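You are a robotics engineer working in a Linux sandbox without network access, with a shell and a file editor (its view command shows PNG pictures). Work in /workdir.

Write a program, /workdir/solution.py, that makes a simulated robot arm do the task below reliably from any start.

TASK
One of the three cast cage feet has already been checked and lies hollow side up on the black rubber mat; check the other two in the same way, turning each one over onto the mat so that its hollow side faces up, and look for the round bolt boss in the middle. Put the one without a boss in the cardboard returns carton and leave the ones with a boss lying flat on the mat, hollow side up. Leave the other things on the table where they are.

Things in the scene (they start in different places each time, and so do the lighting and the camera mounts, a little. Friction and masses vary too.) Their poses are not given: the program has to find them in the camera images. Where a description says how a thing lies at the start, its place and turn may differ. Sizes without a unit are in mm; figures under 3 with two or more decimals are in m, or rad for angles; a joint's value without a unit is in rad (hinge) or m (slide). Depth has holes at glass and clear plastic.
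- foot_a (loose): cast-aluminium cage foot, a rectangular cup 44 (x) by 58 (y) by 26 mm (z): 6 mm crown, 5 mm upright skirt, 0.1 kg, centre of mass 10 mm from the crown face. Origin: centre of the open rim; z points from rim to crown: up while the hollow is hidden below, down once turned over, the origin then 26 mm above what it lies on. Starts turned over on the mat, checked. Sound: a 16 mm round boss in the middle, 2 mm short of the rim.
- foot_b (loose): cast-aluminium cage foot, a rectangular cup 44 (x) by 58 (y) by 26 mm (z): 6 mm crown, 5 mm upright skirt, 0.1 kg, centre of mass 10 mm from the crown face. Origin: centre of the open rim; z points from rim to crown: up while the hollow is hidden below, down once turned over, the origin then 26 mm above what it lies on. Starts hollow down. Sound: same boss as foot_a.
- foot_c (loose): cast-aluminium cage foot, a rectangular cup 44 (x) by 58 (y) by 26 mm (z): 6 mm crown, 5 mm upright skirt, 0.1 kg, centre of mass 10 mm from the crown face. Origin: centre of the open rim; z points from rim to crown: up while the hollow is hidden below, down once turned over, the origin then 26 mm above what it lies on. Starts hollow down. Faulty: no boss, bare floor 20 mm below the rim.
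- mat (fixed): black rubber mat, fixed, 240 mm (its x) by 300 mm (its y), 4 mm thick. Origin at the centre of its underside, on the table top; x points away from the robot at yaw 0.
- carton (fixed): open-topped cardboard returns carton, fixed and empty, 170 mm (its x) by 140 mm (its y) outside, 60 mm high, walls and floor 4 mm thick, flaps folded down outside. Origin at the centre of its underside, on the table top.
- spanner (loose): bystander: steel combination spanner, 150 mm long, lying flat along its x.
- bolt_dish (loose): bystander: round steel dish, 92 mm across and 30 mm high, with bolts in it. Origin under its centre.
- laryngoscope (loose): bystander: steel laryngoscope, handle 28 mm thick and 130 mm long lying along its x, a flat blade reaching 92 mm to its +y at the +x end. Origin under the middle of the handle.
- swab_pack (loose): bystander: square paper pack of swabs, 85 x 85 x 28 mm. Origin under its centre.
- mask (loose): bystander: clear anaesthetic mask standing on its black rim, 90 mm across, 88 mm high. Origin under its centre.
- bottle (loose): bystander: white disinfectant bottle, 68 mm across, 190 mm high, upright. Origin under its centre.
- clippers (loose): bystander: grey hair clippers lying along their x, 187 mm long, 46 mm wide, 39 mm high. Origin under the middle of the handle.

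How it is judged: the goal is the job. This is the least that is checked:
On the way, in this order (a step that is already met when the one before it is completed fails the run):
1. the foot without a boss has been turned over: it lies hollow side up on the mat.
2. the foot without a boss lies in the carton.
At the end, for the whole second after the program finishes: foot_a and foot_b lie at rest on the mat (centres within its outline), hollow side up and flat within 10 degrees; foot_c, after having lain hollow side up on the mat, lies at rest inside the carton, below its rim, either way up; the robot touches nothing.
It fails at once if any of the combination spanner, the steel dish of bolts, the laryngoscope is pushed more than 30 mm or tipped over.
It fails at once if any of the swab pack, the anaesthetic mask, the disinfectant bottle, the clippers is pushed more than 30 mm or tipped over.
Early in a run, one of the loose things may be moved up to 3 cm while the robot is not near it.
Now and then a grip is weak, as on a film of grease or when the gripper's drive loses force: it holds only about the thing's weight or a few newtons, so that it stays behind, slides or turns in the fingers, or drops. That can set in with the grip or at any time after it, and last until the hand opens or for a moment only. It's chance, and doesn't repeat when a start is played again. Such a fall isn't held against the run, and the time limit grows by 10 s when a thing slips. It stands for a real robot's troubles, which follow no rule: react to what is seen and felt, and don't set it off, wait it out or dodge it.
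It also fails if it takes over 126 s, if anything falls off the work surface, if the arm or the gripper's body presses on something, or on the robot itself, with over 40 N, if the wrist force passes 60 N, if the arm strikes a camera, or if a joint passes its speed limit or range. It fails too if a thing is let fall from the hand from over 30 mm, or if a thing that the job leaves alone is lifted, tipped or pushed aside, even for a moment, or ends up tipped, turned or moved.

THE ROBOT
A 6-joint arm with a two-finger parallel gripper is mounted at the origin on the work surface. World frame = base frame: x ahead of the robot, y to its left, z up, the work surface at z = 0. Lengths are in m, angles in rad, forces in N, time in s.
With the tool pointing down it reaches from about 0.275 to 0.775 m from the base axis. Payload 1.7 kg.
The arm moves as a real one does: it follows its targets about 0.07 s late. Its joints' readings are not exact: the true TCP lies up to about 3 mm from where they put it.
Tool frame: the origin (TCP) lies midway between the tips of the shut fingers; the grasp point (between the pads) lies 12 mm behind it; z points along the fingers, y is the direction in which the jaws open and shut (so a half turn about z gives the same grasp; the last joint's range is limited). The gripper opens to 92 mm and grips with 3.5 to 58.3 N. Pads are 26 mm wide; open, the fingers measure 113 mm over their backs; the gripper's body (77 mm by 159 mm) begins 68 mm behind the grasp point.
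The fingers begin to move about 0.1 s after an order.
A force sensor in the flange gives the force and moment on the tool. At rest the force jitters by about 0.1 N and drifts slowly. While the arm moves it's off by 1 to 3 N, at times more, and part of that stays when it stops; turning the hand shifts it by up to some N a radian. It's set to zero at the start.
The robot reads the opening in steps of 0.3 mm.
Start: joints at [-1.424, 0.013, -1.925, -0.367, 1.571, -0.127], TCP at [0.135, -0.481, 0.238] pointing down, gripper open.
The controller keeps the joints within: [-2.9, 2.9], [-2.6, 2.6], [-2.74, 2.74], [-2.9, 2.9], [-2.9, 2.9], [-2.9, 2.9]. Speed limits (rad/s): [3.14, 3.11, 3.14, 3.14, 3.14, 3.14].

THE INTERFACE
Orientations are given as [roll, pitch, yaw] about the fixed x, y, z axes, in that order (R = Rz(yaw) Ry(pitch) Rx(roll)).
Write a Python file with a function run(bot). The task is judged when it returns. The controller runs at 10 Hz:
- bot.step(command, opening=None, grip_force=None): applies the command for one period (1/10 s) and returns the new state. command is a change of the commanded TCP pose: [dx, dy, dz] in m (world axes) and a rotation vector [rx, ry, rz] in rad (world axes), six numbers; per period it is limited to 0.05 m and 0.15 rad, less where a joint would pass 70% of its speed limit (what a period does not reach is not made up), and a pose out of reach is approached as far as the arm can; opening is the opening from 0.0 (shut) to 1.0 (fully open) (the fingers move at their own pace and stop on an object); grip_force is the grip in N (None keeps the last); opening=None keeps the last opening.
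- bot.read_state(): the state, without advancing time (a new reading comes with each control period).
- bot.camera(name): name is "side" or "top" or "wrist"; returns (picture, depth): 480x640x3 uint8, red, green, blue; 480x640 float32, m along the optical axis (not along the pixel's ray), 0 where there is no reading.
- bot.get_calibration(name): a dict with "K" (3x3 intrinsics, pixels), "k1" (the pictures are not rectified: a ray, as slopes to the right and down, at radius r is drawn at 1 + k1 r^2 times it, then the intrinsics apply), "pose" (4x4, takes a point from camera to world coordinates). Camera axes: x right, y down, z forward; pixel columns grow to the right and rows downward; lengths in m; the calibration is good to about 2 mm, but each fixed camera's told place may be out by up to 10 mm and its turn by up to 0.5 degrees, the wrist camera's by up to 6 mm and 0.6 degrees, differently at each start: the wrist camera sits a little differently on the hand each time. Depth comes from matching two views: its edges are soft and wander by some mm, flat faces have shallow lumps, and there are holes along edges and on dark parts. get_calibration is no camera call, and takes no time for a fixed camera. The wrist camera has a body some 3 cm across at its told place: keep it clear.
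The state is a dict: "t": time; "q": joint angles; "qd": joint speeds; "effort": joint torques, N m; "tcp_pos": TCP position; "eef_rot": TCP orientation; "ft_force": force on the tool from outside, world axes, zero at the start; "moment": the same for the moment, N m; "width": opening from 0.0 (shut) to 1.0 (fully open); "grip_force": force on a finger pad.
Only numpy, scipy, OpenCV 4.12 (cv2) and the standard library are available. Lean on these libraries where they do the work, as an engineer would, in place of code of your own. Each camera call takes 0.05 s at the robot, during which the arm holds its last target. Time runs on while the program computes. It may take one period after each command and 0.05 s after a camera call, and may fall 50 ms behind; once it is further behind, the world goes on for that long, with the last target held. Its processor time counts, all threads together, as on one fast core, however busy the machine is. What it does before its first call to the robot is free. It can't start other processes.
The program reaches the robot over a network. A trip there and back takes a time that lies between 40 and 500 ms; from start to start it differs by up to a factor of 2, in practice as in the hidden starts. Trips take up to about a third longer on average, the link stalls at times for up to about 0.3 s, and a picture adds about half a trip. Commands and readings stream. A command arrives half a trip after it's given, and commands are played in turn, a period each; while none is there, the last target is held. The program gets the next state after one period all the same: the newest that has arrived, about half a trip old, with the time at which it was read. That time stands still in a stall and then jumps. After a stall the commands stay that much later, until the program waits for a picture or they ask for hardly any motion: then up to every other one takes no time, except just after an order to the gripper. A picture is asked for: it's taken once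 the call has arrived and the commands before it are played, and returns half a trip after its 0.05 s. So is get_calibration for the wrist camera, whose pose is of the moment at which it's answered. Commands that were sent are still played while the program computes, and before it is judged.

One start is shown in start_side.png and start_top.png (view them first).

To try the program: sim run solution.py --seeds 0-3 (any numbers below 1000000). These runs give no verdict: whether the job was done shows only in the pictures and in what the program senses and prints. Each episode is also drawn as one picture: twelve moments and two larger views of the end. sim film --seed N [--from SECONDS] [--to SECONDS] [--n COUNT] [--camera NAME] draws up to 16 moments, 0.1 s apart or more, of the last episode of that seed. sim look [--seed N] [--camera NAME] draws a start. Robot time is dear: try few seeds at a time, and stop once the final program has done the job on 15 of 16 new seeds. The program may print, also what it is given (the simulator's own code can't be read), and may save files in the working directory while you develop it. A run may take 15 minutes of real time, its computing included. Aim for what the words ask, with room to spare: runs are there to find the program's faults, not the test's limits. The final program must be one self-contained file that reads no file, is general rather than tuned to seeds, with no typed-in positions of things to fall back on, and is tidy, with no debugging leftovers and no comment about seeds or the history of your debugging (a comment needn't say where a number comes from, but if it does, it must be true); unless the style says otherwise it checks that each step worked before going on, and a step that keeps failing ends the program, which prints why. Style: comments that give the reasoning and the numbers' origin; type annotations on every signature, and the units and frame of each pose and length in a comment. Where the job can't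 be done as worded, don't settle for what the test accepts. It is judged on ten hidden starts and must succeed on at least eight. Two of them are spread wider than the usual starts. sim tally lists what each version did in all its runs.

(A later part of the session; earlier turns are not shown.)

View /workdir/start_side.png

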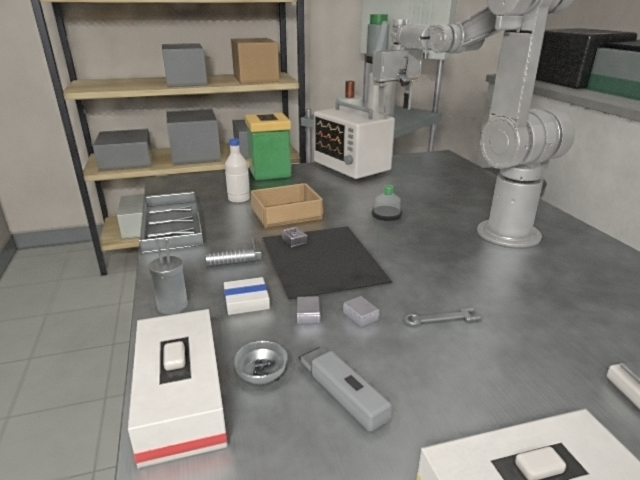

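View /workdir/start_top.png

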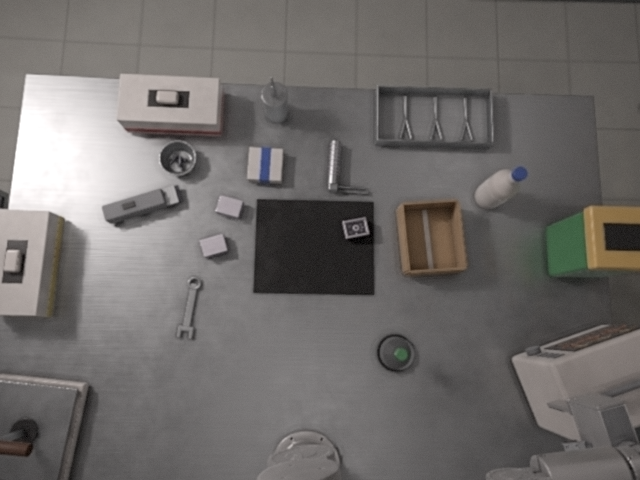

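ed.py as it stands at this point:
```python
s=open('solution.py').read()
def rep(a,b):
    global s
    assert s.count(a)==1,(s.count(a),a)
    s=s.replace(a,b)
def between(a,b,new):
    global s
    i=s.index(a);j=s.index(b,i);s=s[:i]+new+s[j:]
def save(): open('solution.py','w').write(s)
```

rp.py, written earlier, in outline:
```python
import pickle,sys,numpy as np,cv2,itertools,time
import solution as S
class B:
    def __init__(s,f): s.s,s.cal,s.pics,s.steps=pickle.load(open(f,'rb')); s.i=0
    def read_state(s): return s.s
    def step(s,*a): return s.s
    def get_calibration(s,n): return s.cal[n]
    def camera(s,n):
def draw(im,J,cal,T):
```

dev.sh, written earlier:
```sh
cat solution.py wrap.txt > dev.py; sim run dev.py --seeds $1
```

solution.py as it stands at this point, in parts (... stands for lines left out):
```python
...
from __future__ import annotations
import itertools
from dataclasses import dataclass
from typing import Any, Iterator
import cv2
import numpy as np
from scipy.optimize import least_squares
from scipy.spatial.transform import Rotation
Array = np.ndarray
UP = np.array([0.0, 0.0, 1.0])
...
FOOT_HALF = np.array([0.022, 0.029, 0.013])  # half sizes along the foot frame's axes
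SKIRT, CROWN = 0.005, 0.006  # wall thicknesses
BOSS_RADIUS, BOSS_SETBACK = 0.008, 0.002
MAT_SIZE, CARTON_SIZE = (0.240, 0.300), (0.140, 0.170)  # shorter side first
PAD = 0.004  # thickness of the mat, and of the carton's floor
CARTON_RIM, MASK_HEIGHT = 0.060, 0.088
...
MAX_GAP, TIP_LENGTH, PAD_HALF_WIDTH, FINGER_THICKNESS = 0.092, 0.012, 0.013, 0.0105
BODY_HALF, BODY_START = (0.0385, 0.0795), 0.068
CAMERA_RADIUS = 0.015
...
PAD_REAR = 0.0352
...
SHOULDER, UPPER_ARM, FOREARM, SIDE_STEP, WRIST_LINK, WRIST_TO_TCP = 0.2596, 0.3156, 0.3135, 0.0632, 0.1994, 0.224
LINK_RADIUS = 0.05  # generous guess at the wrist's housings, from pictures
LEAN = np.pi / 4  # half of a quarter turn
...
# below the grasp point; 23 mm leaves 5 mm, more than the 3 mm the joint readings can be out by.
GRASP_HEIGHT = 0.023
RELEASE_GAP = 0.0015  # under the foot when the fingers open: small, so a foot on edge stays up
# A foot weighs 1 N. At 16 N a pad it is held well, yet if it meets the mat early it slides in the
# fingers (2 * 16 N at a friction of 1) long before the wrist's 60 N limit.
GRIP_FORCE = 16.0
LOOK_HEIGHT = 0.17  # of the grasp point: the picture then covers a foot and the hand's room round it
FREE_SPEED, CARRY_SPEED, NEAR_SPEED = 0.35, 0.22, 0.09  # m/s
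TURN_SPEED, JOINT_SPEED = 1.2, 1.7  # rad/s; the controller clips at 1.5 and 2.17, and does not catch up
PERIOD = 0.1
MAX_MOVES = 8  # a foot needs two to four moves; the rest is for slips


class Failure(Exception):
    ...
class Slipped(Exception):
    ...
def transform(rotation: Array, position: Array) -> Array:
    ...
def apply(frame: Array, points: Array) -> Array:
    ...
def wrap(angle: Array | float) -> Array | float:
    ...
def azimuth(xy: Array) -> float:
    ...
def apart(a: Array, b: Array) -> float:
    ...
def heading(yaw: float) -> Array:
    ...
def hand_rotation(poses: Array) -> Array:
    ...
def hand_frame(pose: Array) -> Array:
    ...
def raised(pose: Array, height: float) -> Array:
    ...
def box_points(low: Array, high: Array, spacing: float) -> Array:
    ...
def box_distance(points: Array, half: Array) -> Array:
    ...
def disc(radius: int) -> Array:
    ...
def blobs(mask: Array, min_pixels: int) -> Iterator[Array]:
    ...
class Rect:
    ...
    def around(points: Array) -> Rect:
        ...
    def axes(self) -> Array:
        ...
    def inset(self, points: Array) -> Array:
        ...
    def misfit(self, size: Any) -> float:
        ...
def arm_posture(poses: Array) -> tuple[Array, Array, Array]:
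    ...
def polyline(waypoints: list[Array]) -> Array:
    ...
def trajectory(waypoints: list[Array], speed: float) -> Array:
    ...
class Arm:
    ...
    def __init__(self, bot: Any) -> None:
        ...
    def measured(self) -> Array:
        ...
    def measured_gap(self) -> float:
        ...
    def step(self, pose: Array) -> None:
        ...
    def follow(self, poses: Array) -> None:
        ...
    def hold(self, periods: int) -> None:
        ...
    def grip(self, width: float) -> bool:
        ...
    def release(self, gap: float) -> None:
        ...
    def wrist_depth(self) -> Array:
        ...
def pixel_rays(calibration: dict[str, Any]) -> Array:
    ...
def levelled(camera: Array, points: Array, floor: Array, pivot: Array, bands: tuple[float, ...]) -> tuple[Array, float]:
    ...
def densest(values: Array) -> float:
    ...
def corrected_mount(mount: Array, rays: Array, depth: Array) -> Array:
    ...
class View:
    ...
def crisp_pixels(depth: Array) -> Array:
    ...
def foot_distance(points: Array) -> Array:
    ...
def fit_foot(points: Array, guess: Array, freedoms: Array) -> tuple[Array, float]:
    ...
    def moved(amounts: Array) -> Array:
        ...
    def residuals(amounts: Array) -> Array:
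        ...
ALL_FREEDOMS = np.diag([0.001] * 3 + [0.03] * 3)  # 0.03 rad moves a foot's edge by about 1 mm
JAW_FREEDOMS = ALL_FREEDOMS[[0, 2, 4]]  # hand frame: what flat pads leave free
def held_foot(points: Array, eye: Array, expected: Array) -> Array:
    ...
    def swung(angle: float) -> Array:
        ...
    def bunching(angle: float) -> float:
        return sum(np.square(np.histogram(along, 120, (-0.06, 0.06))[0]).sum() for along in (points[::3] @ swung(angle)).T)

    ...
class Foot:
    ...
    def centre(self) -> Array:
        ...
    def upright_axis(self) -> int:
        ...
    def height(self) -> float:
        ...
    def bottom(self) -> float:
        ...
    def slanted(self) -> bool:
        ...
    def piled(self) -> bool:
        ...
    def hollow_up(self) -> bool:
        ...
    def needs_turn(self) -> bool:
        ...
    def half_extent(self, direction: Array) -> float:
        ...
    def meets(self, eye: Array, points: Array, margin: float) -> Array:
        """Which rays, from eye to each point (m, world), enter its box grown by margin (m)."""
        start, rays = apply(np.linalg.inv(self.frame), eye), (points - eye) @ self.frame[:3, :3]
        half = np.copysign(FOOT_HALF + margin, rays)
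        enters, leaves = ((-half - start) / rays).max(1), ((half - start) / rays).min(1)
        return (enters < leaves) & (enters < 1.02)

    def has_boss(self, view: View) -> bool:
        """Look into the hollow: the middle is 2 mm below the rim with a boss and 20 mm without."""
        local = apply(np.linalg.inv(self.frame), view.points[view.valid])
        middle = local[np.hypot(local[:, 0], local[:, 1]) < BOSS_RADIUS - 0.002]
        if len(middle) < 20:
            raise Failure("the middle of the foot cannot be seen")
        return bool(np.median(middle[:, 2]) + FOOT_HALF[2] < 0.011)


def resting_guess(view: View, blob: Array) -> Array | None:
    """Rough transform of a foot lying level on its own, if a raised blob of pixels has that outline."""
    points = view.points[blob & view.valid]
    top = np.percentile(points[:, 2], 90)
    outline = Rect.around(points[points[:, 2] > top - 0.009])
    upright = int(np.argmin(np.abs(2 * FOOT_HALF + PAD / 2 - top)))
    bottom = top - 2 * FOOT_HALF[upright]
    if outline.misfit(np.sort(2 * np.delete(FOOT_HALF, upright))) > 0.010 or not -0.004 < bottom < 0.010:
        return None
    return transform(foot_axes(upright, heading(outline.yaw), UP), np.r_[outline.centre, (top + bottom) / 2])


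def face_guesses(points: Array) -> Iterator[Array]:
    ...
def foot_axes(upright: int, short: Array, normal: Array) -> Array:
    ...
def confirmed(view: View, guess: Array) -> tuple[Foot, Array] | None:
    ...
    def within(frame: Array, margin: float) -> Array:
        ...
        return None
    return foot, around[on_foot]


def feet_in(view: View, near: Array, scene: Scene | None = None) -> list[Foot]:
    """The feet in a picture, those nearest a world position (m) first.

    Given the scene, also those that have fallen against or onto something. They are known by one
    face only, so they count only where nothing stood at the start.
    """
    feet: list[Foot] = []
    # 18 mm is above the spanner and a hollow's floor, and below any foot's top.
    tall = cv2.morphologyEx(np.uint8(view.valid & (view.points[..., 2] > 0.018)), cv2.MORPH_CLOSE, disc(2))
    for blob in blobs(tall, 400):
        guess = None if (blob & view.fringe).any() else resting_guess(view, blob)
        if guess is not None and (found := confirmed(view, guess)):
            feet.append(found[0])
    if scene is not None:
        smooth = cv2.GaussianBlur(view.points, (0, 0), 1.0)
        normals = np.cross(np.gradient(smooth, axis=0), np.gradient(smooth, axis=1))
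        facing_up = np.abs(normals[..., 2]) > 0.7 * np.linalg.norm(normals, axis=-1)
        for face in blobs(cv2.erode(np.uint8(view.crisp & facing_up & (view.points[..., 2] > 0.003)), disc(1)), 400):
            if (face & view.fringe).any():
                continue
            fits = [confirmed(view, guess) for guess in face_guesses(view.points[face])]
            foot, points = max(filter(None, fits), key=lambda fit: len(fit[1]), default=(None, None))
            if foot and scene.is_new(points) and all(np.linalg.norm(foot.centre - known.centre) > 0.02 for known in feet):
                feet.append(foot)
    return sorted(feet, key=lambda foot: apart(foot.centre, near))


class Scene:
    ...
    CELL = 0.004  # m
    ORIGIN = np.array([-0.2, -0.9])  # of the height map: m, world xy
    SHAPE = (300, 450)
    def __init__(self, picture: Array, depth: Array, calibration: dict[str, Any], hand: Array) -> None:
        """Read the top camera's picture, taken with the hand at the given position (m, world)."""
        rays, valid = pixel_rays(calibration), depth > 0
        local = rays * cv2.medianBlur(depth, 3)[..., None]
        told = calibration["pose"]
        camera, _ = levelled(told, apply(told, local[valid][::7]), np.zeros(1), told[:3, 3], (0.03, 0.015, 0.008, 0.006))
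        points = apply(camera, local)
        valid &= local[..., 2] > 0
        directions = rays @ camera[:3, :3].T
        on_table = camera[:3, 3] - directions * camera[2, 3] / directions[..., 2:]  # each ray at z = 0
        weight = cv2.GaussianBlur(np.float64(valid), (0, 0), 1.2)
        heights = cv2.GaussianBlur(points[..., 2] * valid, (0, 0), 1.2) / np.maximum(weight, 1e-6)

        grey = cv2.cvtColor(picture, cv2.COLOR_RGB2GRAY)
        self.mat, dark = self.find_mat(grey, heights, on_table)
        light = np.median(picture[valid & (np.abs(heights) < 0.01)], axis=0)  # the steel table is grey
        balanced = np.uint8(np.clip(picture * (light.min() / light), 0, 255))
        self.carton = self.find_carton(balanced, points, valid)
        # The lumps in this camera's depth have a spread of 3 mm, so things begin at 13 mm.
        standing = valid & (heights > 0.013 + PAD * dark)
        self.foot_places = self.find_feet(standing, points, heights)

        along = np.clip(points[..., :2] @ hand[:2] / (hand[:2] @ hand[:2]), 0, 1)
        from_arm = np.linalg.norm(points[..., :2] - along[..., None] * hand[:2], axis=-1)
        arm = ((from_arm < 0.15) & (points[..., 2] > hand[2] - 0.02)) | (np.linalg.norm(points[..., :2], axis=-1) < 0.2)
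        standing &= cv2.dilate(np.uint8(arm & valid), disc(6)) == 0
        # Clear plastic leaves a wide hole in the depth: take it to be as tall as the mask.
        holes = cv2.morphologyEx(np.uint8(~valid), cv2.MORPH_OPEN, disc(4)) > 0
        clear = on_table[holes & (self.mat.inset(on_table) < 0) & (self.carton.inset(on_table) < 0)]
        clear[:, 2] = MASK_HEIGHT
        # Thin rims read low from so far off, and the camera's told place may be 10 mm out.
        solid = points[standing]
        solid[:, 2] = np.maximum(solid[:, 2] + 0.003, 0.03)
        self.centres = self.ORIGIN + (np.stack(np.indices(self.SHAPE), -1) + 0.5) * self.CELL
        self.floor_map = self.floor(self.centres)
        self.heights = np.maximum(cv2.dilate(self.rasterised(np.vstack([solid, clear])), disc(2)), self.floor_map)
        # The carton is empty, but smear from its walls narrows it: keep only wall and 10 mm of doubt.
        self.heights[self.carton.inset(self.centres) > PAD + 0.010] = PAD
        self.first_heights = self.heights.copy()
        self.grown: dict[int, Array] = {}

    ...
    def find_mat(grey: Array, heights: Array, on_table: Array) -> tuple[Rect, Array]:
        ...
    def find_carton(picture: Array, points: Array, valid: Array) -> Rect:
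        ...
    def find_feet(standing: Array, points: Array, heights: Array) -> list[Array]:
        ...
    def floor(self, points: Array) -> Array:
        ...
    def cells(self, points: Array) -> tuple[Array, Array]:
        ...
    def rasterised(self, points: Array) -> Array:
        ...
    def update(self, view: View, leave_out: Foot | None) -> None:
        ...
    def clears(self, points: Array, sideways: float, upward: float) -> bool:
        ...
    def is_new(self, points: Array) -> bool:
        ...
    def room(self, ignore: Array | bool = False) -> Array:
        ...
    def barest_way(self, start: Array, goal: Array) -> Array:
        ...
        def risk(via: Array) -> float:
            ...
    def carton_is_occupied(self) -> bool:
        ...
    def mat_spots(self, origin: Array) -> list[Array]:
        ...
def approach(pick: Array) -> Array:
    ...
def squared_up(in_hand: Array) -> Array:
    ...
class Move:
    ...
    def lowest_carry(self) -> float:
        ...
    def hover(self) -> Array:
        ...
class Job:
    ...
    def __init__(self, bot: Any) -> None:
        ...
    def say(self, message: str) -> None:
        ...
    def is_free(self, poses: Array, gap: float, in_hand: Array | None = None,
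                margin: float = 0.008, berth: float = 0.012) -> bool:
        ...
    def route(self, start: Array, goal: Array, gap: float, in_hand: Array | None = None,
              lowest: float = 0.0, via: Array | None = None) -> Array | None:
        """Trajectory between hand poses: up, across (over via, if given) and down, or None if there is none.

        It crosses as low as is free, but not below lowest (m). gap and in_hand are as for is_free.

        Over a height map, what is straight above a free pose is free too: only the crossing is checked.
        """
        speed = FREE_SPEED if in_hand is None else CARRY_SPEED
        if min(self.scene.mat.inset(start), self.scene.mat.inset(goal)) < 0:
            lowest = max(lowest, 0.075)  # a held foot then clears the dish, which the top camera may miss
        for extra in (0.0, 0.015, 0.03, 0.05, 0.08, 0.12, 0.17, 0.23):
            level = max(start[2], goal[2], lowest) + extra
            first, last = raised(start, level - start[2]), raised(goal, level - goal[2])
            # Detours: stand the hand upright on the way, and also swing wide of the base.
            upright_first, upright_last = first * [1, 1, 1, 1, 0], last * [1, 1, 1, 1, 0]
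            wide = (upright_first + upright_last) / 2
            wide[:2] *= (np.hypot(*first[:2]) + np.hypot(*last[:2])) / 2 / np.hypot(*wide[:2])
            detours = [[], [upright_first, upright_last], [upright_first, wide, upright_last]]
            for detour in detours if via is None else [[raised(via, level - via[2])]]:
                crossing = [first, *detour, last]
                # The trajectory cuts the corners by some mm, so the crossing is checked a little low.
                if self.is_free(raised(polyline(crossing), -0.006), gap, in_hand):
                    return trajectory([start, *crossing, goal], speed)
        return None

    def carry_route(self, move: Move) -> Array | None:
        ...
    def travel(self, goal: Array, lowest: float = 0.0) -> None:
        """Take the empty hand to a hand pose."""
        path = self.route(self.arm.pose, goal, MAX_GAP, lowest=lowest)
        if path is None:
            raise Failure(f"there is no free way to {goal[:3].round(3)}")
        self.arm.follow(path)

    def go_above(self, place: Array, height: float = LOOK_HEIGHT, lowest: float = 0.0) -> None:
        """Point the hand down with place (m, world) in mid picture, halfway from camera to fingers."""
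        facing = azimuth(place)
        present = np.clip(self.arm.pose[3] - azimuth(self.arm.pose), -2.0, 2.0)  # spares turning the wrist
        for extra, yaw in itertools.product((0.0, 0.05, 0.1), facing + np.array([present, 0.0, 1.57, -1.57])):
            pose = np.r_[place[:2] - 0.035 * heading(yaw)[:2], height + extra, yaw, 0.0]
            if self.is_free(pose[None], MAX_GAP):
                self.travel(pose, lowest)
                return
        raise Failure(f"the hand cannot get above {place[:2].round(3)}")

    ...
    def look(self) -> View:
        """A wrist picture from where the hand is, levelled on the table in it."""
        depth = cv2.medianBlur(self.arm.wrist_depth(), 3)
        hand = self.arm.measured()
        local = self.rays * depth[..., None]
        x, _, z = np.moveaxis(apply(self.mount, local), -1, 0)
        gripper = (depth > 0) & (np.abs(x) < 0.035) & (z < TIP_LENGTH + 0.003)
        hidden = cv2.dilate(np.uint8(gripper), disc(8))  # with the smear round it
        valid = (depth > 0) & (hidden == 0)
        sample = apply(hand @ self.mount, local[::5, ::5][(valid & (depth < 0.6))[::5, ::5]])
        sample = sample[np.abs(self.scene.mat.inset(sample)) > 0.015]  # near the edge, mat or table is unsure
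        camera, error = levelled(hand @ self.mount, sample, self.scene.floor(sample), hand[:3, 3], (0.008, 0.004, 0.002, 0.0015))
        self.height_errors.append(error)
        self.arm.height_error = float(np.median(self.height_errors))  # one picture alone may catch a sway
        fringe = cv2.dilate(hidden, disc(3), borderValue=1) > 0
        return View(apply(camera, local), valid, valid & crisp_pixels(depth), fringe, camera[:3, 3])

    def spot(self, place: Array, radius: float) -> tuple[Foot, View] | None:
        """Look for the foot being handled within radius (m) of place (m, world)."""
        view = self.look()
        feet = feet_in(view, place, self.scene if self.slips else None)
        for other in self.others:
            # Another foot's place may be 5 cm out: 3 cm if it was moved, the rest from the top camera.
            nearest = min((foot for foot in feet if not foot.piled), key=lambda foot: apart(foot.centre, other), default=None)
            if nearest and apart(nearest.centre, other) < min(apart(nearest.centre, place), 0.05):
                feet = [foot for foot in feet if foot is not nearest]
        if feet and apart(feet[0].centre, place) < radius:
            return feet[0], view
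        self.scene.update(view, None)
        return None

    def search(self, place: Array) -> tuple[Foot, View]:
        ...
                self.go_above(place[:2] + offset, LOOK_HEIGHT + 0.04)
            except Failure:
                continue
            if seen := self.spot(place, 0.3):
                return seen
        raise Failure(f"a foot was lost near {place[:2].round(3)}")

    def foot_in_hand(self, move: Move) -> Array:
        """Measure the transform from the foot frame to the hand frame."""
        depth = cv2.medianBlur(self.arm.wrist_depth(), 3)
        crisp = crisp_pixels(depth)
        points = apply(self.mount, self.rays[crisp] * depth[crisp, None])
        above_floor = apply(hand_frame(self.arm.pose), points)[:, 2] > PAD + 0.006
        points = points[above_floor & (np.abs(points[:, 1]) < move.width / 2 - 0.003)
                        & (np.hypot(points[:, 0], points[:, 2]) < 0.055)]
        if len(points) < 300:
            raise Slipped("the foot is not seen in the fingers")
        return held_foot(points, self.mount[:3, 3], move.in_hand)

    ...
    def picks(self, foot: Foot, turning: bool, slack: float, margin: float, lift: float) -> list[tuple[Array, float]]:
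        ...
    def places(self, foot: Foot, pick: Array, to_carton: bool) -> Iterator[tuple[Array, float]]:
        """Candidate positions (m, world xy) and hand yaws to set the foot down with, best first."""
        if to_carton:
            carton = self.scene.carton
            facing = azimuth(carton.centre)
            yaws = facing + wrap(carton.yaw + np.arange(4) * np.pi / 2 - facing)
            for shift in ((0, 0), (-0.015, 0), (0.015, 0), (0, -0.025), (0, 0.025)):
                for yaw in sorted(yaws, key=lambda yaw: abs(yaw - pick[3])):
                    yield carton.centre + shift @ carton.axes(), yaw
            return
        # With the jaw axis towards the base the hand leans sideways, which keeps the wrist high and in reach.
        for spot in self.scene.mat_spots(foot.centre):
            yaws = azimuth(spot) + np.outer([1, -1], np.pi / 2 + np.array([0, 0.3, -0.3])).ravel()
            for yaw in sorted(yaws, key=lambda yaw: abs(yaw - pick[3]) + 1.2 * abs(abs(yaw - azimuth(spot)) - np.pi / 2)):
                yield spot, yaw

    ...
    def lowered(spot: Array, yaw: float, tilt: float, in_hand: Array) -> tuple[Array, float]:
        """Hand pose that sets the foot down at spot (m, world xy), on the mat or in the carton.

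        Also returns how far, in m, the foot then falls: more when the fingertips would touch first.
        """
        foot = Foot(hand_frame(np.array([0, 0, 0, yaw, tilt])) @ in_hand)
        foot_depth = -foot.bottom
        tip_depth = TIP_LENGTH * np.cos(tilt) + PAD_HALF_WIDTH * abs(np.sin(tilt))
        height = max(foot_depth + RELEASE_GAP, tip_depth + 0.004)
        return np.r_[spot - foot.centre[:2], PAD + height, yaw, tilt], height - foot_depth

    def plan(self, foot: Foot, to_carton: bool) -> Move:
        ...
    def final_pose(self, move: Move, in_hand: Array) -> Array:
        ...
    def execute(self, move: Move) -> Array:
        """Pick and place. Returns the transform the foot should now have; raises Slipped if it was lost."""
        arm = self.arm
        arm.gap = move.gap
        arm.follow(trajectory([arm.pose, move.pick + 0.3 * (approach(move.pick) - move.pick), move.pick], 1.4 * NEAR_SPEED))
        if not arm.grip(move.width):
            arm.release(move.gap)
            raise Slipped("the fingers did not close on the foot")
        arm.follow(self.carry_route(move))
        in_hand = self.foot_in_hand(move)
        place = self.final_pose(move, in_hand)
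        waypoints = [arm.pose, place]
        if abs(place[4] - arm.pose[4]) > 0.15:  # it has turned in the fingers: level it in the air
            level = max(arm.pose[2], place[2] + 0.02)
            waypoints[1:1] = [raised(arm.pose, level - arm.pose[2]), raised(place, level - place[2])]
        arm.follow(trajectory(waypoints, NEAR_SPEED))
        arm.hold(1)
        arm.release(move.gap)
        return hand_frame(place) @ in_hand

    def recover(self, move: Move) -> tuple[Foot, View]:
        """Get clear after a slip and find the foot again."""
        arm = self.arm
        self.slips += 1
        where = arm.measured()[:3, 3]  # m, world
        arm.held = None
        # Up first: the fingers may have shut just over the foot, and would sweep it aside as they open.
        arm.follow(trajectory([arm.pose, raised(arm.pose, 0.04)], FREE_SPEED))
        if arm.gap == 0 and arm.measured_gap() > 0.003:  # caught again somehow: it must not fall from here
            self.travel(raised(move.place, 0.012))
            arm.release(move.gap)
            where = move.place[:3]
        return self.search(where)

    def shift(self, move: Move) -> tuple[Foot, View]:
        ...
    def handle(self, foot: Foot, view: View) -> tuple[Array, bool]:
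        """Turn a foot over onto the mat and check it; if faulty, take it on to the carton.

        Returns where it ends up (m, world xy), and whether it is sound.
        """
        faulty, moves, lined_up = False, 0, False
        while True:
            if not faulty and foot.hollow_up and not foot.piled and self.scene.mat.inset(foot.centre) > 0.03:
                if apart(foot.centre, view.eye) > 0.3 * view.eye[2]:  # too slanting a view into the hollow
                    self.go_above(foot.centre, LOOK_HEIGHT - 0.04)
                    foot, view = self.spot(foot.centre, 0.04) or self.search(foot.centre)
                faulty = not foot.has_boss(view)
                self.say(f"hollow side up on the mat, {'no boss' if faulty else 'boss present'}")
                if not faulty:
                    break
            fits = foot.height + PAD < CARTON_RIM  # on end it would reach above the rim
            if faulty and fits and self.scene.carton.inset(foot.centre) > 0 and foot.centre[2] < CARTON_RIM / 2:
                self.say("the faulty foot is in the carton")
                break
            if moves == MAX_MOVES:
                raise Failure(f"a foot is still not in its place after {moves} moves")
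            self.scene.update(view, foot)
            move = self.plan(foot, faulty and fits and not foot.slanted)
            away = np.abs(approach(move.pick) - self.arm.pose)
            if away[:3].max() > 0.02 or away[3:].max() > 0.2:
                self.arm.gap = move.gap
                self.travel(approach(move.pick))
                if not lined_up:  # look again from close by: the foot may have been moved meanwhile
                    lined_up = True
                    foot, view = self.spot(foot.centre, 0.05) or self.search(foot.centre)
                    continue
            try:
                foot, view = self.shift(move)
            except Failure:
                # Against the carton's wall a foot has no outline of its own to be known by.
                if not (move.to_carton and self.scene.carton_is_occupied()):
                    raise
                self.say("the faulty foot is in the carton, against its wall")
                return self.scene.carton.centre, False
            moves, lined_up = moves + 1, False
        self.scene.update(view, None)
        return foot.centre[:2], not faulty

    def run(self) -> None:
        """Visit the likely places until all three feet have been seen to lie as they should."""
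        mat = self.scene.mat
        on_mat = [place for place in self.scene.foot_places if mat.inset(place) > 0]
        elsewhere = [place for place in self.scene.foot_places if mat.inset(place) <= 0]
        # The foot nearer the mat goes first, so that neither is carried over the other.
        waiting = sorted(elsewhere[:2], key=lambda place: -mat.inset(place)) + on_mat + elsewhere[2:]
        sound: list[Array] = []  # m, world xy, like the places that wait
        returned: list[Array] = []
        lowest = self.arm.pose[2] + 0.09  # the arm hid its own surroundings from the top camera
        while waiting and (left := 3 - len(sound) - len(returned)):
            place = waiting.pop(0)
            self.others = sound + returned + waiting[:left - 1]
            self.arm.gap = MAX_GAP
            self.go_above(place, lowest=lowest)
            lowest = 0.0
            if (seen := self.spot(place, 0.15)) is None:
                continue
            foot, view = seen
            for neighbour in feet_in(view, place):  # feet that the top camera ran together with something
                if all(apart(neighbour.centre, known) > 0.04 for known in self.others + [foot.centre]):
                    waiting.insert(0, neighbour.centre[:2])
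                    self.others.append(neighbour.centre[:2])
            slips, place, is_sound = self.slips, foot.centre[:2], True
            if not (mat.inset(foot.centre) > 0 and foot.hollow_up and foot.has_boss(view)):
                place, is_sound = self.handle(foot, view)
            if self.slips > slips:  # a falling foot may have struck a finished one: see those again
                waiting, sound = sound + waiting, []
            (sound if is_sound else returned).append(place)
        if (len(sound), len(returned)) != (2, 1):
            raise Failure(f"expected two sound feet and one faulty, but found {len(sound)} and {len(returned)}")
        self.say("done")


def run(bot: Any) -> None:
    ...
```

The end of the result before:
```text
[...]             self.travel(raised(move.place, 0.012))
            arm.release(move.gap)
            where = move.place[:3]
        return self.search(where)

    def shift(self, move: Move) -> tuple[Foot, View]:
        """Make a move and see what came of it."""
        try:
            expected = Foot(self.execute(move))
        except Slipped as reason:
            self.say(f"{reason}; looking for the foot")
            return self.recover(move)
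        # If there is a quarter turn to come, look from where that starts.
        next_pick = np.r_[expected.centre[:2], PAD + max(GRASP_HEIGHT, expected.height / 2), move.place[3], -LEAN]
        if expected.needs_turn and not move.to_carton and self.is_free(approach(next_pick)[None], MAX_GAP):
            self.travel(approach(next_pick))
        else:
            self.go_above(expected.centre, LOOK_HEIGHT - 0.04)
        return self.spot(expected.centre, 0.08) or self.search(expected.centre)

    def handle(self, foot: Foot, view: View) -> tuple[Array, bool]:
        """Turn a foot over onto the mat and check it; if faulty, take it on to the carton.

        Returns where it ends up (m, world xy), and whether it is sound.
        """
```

```bash
cd /workdir; python3 - <<'E'
from ed import *
import ed
rep('''        where = arm.measured()[:3, 3]  # m, world
''','''        where, when = arm.measured()[:3, 3], arm.state["t"]  # m, world; s
''')
rep('''        if arm.gap == 0 and arm.measured_gap() > 0.003:  # caught again somehow: it must not fall from here
''','''        while arm.state["t"] < when + 0.8:  # empty fingers shut in under 0.5 s
            arm.hold(1)
        if arm.gap == 0 and arm.measured_gap() > 0.003 and arm.state["grip_force"] > 0.2:
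            # The foot is still held somehow, and must not be let fall from up here.
''')
rep("[arm.pose, move.pick + 0.3 * (approach(move.pick) - move.pick), move.pick], 1.4 * NEAR_SPEED","[arm.pose, approach(move.pick), move.pick], APPROACH_SPEED")
rep("FREE_SPEED, CARRY_SPEED, NEAR_SPEED = 0.35, 0.22, 0.09  # m/s","FREE_SPEED, CARRY_SPEED, APPROACH_SPEED, PLACE_SPEED = 0.35, 0.22, 0.12, 0.09  # m/s")
rep("trajectory(waypoints, NEAR_SPEED)","trajectory(waypoints, PLACE_SPEED)")
between("    def go_above","        for extra, yaw",'''    def go_above(self, place: Array, height: float = LOOK_HEIGHT, lowest: float = 0.0, turn: float = 0.0) -> None:
        """Point the hand down with place (m, world) in mid picture, halfway from camera to fingers.

        height and lowest (m) are as for a hand pose and a route. The wrist turns no more than it
        must, unless turn (rad) asks for a view from another side.
        """
        facing = azimuth(place)
        present = np.clip(self.arm.pose[3] - azimuth(self.arm.pose), -2.0, 2.0)
        present -= np.copysign(turn, present)
''')
between("        feet = feet_in(view, place, self.scene if","        self.scene.update(view, None)\n        return None",'''        for scene in (None, self.scene):  # by whole outlines first, which is quicker
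            feet = feet_in(view, place, scene)
            for other in self.others:
                # Another foot's place may be 5 cm out: 3 cm if it was moved, the rest from the top camera.
                resting = [foot for foot in feet if not foot.piled]
                nearest = min(resting, key=lambda foot: apart(foot.centre, other), default=None)
                if nearest and apart(nearest.centre, other) < min(apart(nearest.centre, place), 0.05):
                    feet = [foot for foot in feet if foot is not nearest]
            if feet and apart(feet[0].centre, place) < radius:
                return feet[0], view
''')
rep('''    Given the scene, also those that have fallen against or onto something. They are known by one
    face only, so they count only where nothing stood at the start.
''','''    Given the scene, also those that touch, lean against or lie on something. They are known by one
    face only, so they must either lie flat on the table as at the start, or be where nothing stood then.
''')
rep('''            if foot and scene.is_new(points) and all(np.linalg.norm(foot.centre - known.centre) > 0.02 for known in feet):
                feet.append(foot)
''','''            if foot and all(np.linalg.norm(foot.centre - known.centre) > 0.02 for known in feet):
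                if (foot.frame[2, 2] > 0.99 and abs(foot.bottom) < 0.002) or scene.is_new(points):
                    feet.append(foot)
''')
between("    def has_boss","def resting_guess",'''    def has_boss(self, view: View) -> bool | None:
        """Look into the hollow: the middle is 2 mm below the rim with a boss and 20 mm without.

        None if the middle has no readings, or is seen at such a slant that the skirt may hide it.
        """
        local = apply(np.linalg.inv(self.frame), view.points[view.valid])
        middle = local[np.hypot(local[:, 0], local[:, 1]) < BOSS_RADIUS - 0.002]
        if len(middle) < 20 or apart(self.centre, view.eye) > 0.3 * view.eye[2]:
            return None
        return bool(np.median(middle[:, 2]) + FOOT_HALF[2] < 0.011)


''')
rep('''    def foot_in_hand''','''    def is_sound(self, foot: Foot, view: View) -> bool:
        """Whether a hollow-up foot has its boss. If this view does not tell, look from other sides."""
        boss = foot.has_boss(view)
        for turn in (0.0, 1.2, 1.2):
            if boss is None:
                self.go_above(foot.centre, LOOK_HEIGHT - 0.04, turn=turn)
                boss = foot.has_boss(self.look())
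        if boss is None:
            raise Failure("the middle of a turned foot cannot be seen")
        self.say(f"a foot lies hollow side up on the mat, {'with a' if boss else 'without a'} boss")
        return boss

    def foot_in_hand''')
between("            if not faulty and foot.hollow_up","            fits =",'''            # A foot that is set down must be wholly on the mat; one found there is left alone.
            on_mat = self.scene.mat.inset(foot.centre) > (0.03 if moves else 0.0)
            if not faulty and foot.hollow_up and on_mat and not foot.piled:
                faulty = not self.is_sound(foot, view)
                if not faulty:
                    break
''')
between("            if (seen := self.spot(place, 0.15))","            foot, view = seen",'''            if (seen := self.spot(place, 0.15)) is None:
                self.go_above(place, LOOK_HEIGHT + 0.04, turn=1.2)
                if (seen := self.spot(place, 0.15)) is None:
                    continue
''')
between("            slips, place, is_sound =","            if self.slips >",'''            slips = self.slips
            place, is_sound = self.handle(foot, view)
''')
rep('''        return sum(np.square(np.histogram(along, 120, (-0.06, 0.06))[0]).sum() for along in (points[::3] @ swung(angle)).T)
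''','''        counts = [np.histogram(along, 120, (-0.06, 0.06))[0] for along in (points[::3] @ swung(angle)).T]
        return float(np.square(counts).sum())
''')
rep('''        camera, error = levelled(hand @ self.mount, sample, self.scene.floor(sample), hand[:3, 3], (0.008, 0.004, 0.002, 0.0015))
''','''        camera, error = levelled(hand @ self.mount, sample, self.scene.floor(sample), hand[:3, 3],
                                 (0.008, 0.004, 0.002, 0.0015))
''')
rep('''            for yaw in sorted(yaws, key=lambda yaw: abs(yaw - pick[3]) + 1.2 * abs(abs(yaw - azimuth(spot)) - np.pi / 2)):
''','''            off_sideways = np.abs(np.abs(yaws - azimuth(spot)) - np.pi / 2)
            for yaw in yaws[np.argsort(np.abs(yaws - pick[3]) + 1.2 * off_sideways)]:
''')
rep('''        camera, _ = levelled(told, apply(told, local[valid][::7]), np.zeros(1), told[:3, 3], (0.03, 0.015, 0.008, 0.006))
''','''        camera, _ = levelled(told, apply(told, local[valid][::7]), np.zeros(1), told[:3, 3],
                             (0.03, 0.015, 0.008, 0.006))
''')
rep('''        foot = Foot(hand_frame(np.array([0, 0, 0, yaw, tilt])) @ in_hand)
        foot_depth = -foot.bottom
''','''        foot = Foot(hand_frame(np.array([0, 0, 0, yaw, tilt])) @ in_hand)  # with the grasp point at the origin
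        foot_depth = -foot.bottom
''')
rep('''    def is_sound''','''    def is_sound''')
save()
E
awk 'length>120{print NR": "$0}' solution.py
cat > t7.py <<'E'
from rp import *
import glob
for f in sorted(glob.glob('d/r*.pkl')):
    b=B(f);J=S.Job(b)
    while b.i<len(b.pics):
        p=b.pics[b.i];v=J.look()
        if p[3]['grip_force']>1: continue
        c=J.arm.measured()[:3,3];N=S.feet_in(v,c)
        for m in S.feet_in(v,c,J.scene):
            if not any(S.apart(a.centre,m.centre)<.003 for a in N): print(f,b.i-1,'extra',m.centre,m.height,m.frame[:3,2].round(2))
        if not N: print(f,b.i-1,'none',round(p[3]['width'],2))
E
python3 t7.py
```

```text
d/r2962648.pkl 6 extra [ 0.5771 -0.0538  0.0171] 0.026 [-0.  0. -1.]
d/r2962648.pkl 6 none 0.01
d/r3089649.pkl 4 none 0.01
d/r3257137.pkl 15 none 0.09
d/r3285945.pkl 3 extra [0.4782 0.3368 0.0129] 0.026 [ 0. -0.  1.]
```

```bash
cd /workdir; cat > t8.py <<'E'
from rp import *
b=B('d/r3043436.pkl');J=S.Job(b);sc=J.scene;start=J.arm.pose.copy()
J.arm.follow=lambda P:setattr(J.arm,'pose',P[-1]) or dur.append(len(P)) or spd.append(np.abs(np.diff(S.arm_posture(P)[0],axis=0)).max()*10 if len(P)>1 else 0)
rng=np.random.default_rng(1);bad=0;spd=[];tm=0
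def stamp(r,h): sc.heights[r.inset(sc.centres)>0]=h
for k in range(150):
    dur=[];J.arm.pose=start.copy()
    sc.mat=S.Rect(np.array([rng.uniform(.37,.70),rng.uniform(-.22,.1)]),np.array(S.MAT_SIZE),rng.uniform(-.4,.4))
    while 1:
        sc.carton=S.Rect(np.array([rng.uniform(.3,.66),sc.mat.centre[1]-rng.uniform(.27,.42)]),np.array(S.CARTON_SIZE),1.57+rng.uniform(-.4,.4))
        if np.hypot(*sc.carton.centre)<.78:break
    sc.floor_map=sc.floor(sc.centres);sc.heights=sc.floor_map.copy();stamp(S.Rect(sc.carton.centre,sc.carton.size+.04,sc.carton.yaw),.063);stamp(S.Rect(sc.carton.centre,sc.carton.size-.028,sc.carton.yaw),.004)
    stamp(S.Rect(sc.mat.centre+[rng.uniform(-.07,.07),-.1],np.array([.06,.075]),0),.03);sc.grown.clear()
    while 1:
        p=np.array([rng.uniform(.25,.7),rng.uniform(.05,.55)])
        if .33<np.hypot(*p)<.77 and sc.mat.inset(p)<-.04:break
    F=S.Foot(S.transform(S.Rotation.from_euler('z',rng.uniform(-3,3)).as_matrix(),np.r_[p,.013]));n=0
    try:
        J.go_above(p,lowest=.34)
        while 1:
            c=not F.needs_turn;t=time.time();m=J.plan(F,c);tm=max(tm,time.time()-t);J.travel(S.approach(m.pick));J.arm.follow(J.carry_route(m));J.arm.pose=m.place;n+=1
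            F=S.Foot(S.hand_frame(m.place)@m.in_hand)
            if not F.needs_turn: J.go_above(F.centre,.13)
            if c:break
            if n>5:raise S.Failure('loop')
    except S.Failure as e: bad+=1;print(n,e,'foot r %.3f'%np.hypot(*p),sc.mat.centre,'carton r %.3f'%np.hypot(*sc.carton.centre))
print(bad,max(spd),tm)
E
python3 t8.py
```

```text
0 there is no free way to [0.28  0.217 0.17 ] foot r 0.389 [ 0.6987 -0.1422] carton r 0.557
0 there is no free way to [0.241 0.24  0.17 ] foot r 0.375 [ 0.4559 -0.1354] carton r 0.616
0 there is no free way to [0.262 0.213 0.17 ] foot r 0.373 [0.4254 0.0198] carton r 0.503
0 there is no free way to [0.277 0.187 0.17 ] foot r 0.332 [ 0.3935 -0.17  ] carton r 0.697
0 there is no free way to [0.255 0.254 0.17 ] foot r 0.394 [ 0.5138 -0.151 ] carton r 0.610
5 1.6836692757720684 0.09121370315551758
```

```bash
cd /workdir; python3 - <<'E'
from ed import *
rep("wide[:2] *= (np.hypot(*first[:2]) + np.hypot(*last[:2])) / 2 / np.hypot(*wide[:2])","wide[:2] *= max(0.55 / np.hypot(*wide[:2]), 1.0)  # out to 0.55 m, the middle of the reach")
save()
E
python3 t8.py; sed -i 's/default_rng(1)/default_rng(2)/' t8.py; python3 t8.py; sh dev.sh 100-107 | grep -v -e ' plan ' -e drawn | cut -c1-140 | grep -v 'spot d'
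```

```text
0 there is no free way to [0.241 0.24  0.17 ] foot r 0.375 [ 0.4559 -0.1354] carton r 0.616
1 1.6836692757720684 0.0945897102355957
0 there is no free way to [0.284 0.144 0.17 ] foot r 0.354 [0.5795 0.0303] carton r 0.697
0 there is no free way to [0.282 0.158 0.17 ] foot r 0.358 [ 0.6114 -0.1736] carton r 0.692
2 1.7040966837199334 0.08887076377868652
seed 100: ran (1.96 s, 0.16 s of it while the program computed)
  peaks (forces smoothed over 0.04 s; joint_speed as a share of its limit): {'wrist_N': 0.02, 'joint_speed': 0.0}
  printed:
    Stopped: the carton is not to be seen
    d/r3187471.pkl
seed 101: ran (61.68 s, 1.77 s of it while the program computed)
  peaks (forces smoothed over 0.04 s; joint_speed as a share of its limit): {'wrist_N': 3.17, 'joint_speed': 0.53}
  printed:
       13.6 foot_in_hand d=[-1.7524 -0.      3.2161] ang=0.6 F=16.0
       22.4 foot_in_hand d=[-0.1171 -0.      0.9389] ang=-2.5 F=16.0
     25.4 s: a foot lies hollow side up on the mat, with a boss
       35.5 foot_in_hand d=[ 1.4615 -0.      0.4608] ang=0.2 F=16.0
       44.1 foot_in_hand d=[ 0.3466 -0.     -1.0575] ang=-1.1 F=15.9
     47.3 s: a foot lies hollow side up on the mat, without a boss
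       53.4 foot_in_hand d=[-0.6558  0.     -0.902 ] ang=-0.1 F=15.9
     57.9 s: the faulty foot is in the carton
     60.0 s: a foot lies hollow side up on the mat, with a boss
     60.0 s: done
    d/r3043223.pkl
seed 102: ran (60.18 s, 1.93 s of it while the program computed)
  peaks (forces smoothed over 0.04 s; joint_speed as a share of its limit): {'wrist_N': 3.43, 'joint_speed': 0.46}
  printed:
       13.3 foot_in_hand d=[0.0894 0.     0.2386] ang=-0.4 F=16.0
       22.1 foot_in_hand d=[0.4703 0.     0.697 ] ang=-0.6 F=15.9
     25.1 s: a foot lies hollow side up on the mat, with a boss
       35.6 foot_in_hand d=[ 0.28    0.     -0.6455] ang=-0.5 F=16.0
       44.3 foot_in_hand d=[ 0.1752  0.     -0.3619] ang=-1.0 F=16.0
     47.5 s: a foot lies hollow side up on the mat, without a boss
       54.2 foot_in_hand d=[1.6134 0.     1.0274] ang=-0.1 F=16.0
     56.7 s: the faulty foot is in the carton
     58.6 s: a foot lies hollow side up on the mat, with a boss
     58.6 s: done
    d/r3026732.pkl
seed 103: ran (57.22 s, 1.75 s of it while the program computed)
  peaks (forces smoothed over 0.04 s; joint_speed as a share of its limit): {'wrist_N': 2.13, 'joint_speed': 0.5}
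  printed:
       12.7 foot_in_hand d=[0.4071 0.     1.7182] ang=-0.2 F=16.0
       21.3 foot_in_hand d=[0.7483 0.     0.7927] ang=-0.0 F=16.0
     24.3 s: a foot lies hollow side up on the mat, without a boss
       30.4 foot_in_hand d=[0.2825 0.     0.0306] ang=-0.3 F=14.5
     33.0 s: the faulty foot is in the carton
       42.6 foot_in_hand d=[ 0.3132 -0.      0.8479] ang=-0.3 F=16.0
       50.9 foot_in_hand d=[ 0.2194  0.     -0.0222] ang=-0.2 F=16.0
     53.9 s: a foot lies hollow side up on the mat, with a boss
     55.6 s: a foot lies hollow side up on the mat, with a boss
     55.6 s: done
    d/r3108570.pkl
seed 104: ran (66.22 s, 1.74 s of it while the program computed)
  peaks (forces smoothed over 0.04 s; joint_speed as a share of its limit): {'wrist_N': 7.84, 'joint_speed': 0.52}
  printed:
       13.3 foot_in_hand d=[0.7884 0.     0.2412] ang=0.4 F=16.0
       22.2 foot_in_hand d=[ 0.5324  0.     -0.2434] ang=-0.1 F=16.0
     25.3 s: a foot lies hollow side up on the mat, without a boss
       32.2 foot_in_hand d=[ 0.1504  0.     -0.3536] ang=0.1 F=15.9
     35.1 s: the faulty foot is in the carton
       50.1 foot_in_hand d=[-1.15   -0.      1.0243] ang=-0.0 F=16.0
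       59.3 foot_in_hand d=[ 1.1988 -0.      0.1231] ang=0.1 F=16.0
     62.5 s: a foot lies hollow side up on the mat, with a boss
     64.5 s: a foot lies hollow side up on the mat, with a boss
     64.5 s: done
    d/r3239201.pkl
seed 105: ran (62.9 s, 1.67 s of it while the program computed)
  peaks (forces smoothed over 0.04 s; joint_speed as a share of its limit): {'wrist_N': 2.89, 'joint_speed': 0.5}
  printed:
       13.4 foot_in_hand d=[1.0841 0.     0.5817] ang=0.1 F=16.0
       22.2 foot_in_hand d=[ 0.3167 -0.     -0.3029] ang=-0.6 F=16.0
     25.5 s: a foot lies hollow side up on the mat, without a boss
       32.4 foot_in_hand d=[ 0.2821  0.     -0.1279] ang=-0.1 F=16.0
     35.2 s: the faulty foot is in the carton
       47.2 foot_in_hand d=[1.6622 0.     0.0975] ang=0.3 F=15.9
       56.1 foot_in_hand d=[ 0.5627  0.     -0.7023] ang=-0.1 F=15.9
     59.4 s: a foot lies hollow side up on the mat, with a boss
     61.3 s: a foot lies hollow side up on the mat, with a boss
     61.3 s: done
    d/r2991959.pkl
seed 106: ran (66.6 s, 1.77 s of it while the program computed)
  peaks (forces smoothed over 0.04 s; joint_speed as a share of its limit): {'wrist_N': 2.9, 'joint_speed': 0.42}
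  printed:
       12.7 foot_in_hand d=[ 0.0358  0.     -0.2094] ang=-0.1 F=15.9
       21.4 foot_in_hand d=[-0.209  -0.     -0.3575] ang=-0.9 F=15.9
     24.5 s: a foot lies hollow side up on the mat, without a boss
       30.7 foot_in_hand d=[-0.0075  0.      0.4104] ang=0.0 F=16.0
     33.0 s: the faulty foot is in the carton
       44.5 foot_in_hand d=[1.0924 0.     0.0528] ang=0.5 F=16.0
       51.6 foot_in_hand d=[1.5852 0.     0.2857] ang=-0.2 F=16.0
       60.1 foot_in_hand d=[ 0.6041  0.     -0.4419] ang=-1.2 F=16.0
     63.2 s: a foot lies hollow side up on the mat, with a boss
     65.1 s: a foot lies hollow side up on the mat, with a boss
     65.1 s: done
    d/r2979481.pkl
seed 107: ran (60.28 s, 1.8 s of it while the program computed)
  peaks (forces smoothed over 0.04 s; joint_speed as a share of its limit): {'wrist_N': 2.71, 'joint_speed': 0.5}
  printed:
       13.5 foot_in_hand d=[-0.2901  0.      0.2777] ang=-0.2 F=16.0
       21.8 foot_in_hand d=[0.4381 0.     0.0379] ang=-0.2 F=16.0
     24.8 s: a foot lies hollow side up on the mat, with a boss
       35.5 foot_in_hand d=[ 0.8811 -0.      0.9511] ang=0.3 F=15.9
       44.1 foot_in_hand d=[1.1888 0.     0.1725] ang=0.1 F=15.9
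     47.1 s: a foot lies hollow side up on the mat, without a boss
       54.0 foot_in_hand d=[ 0.6728  0.     -0.5949] ang=0.2 F=16.0
     56.7 s: the faulty foot is in the carton
     58.7 s: a foot lies hollow side up on the mat, with a boss
     58.7 s: done
    d/r2935551.pkl
8 run
```

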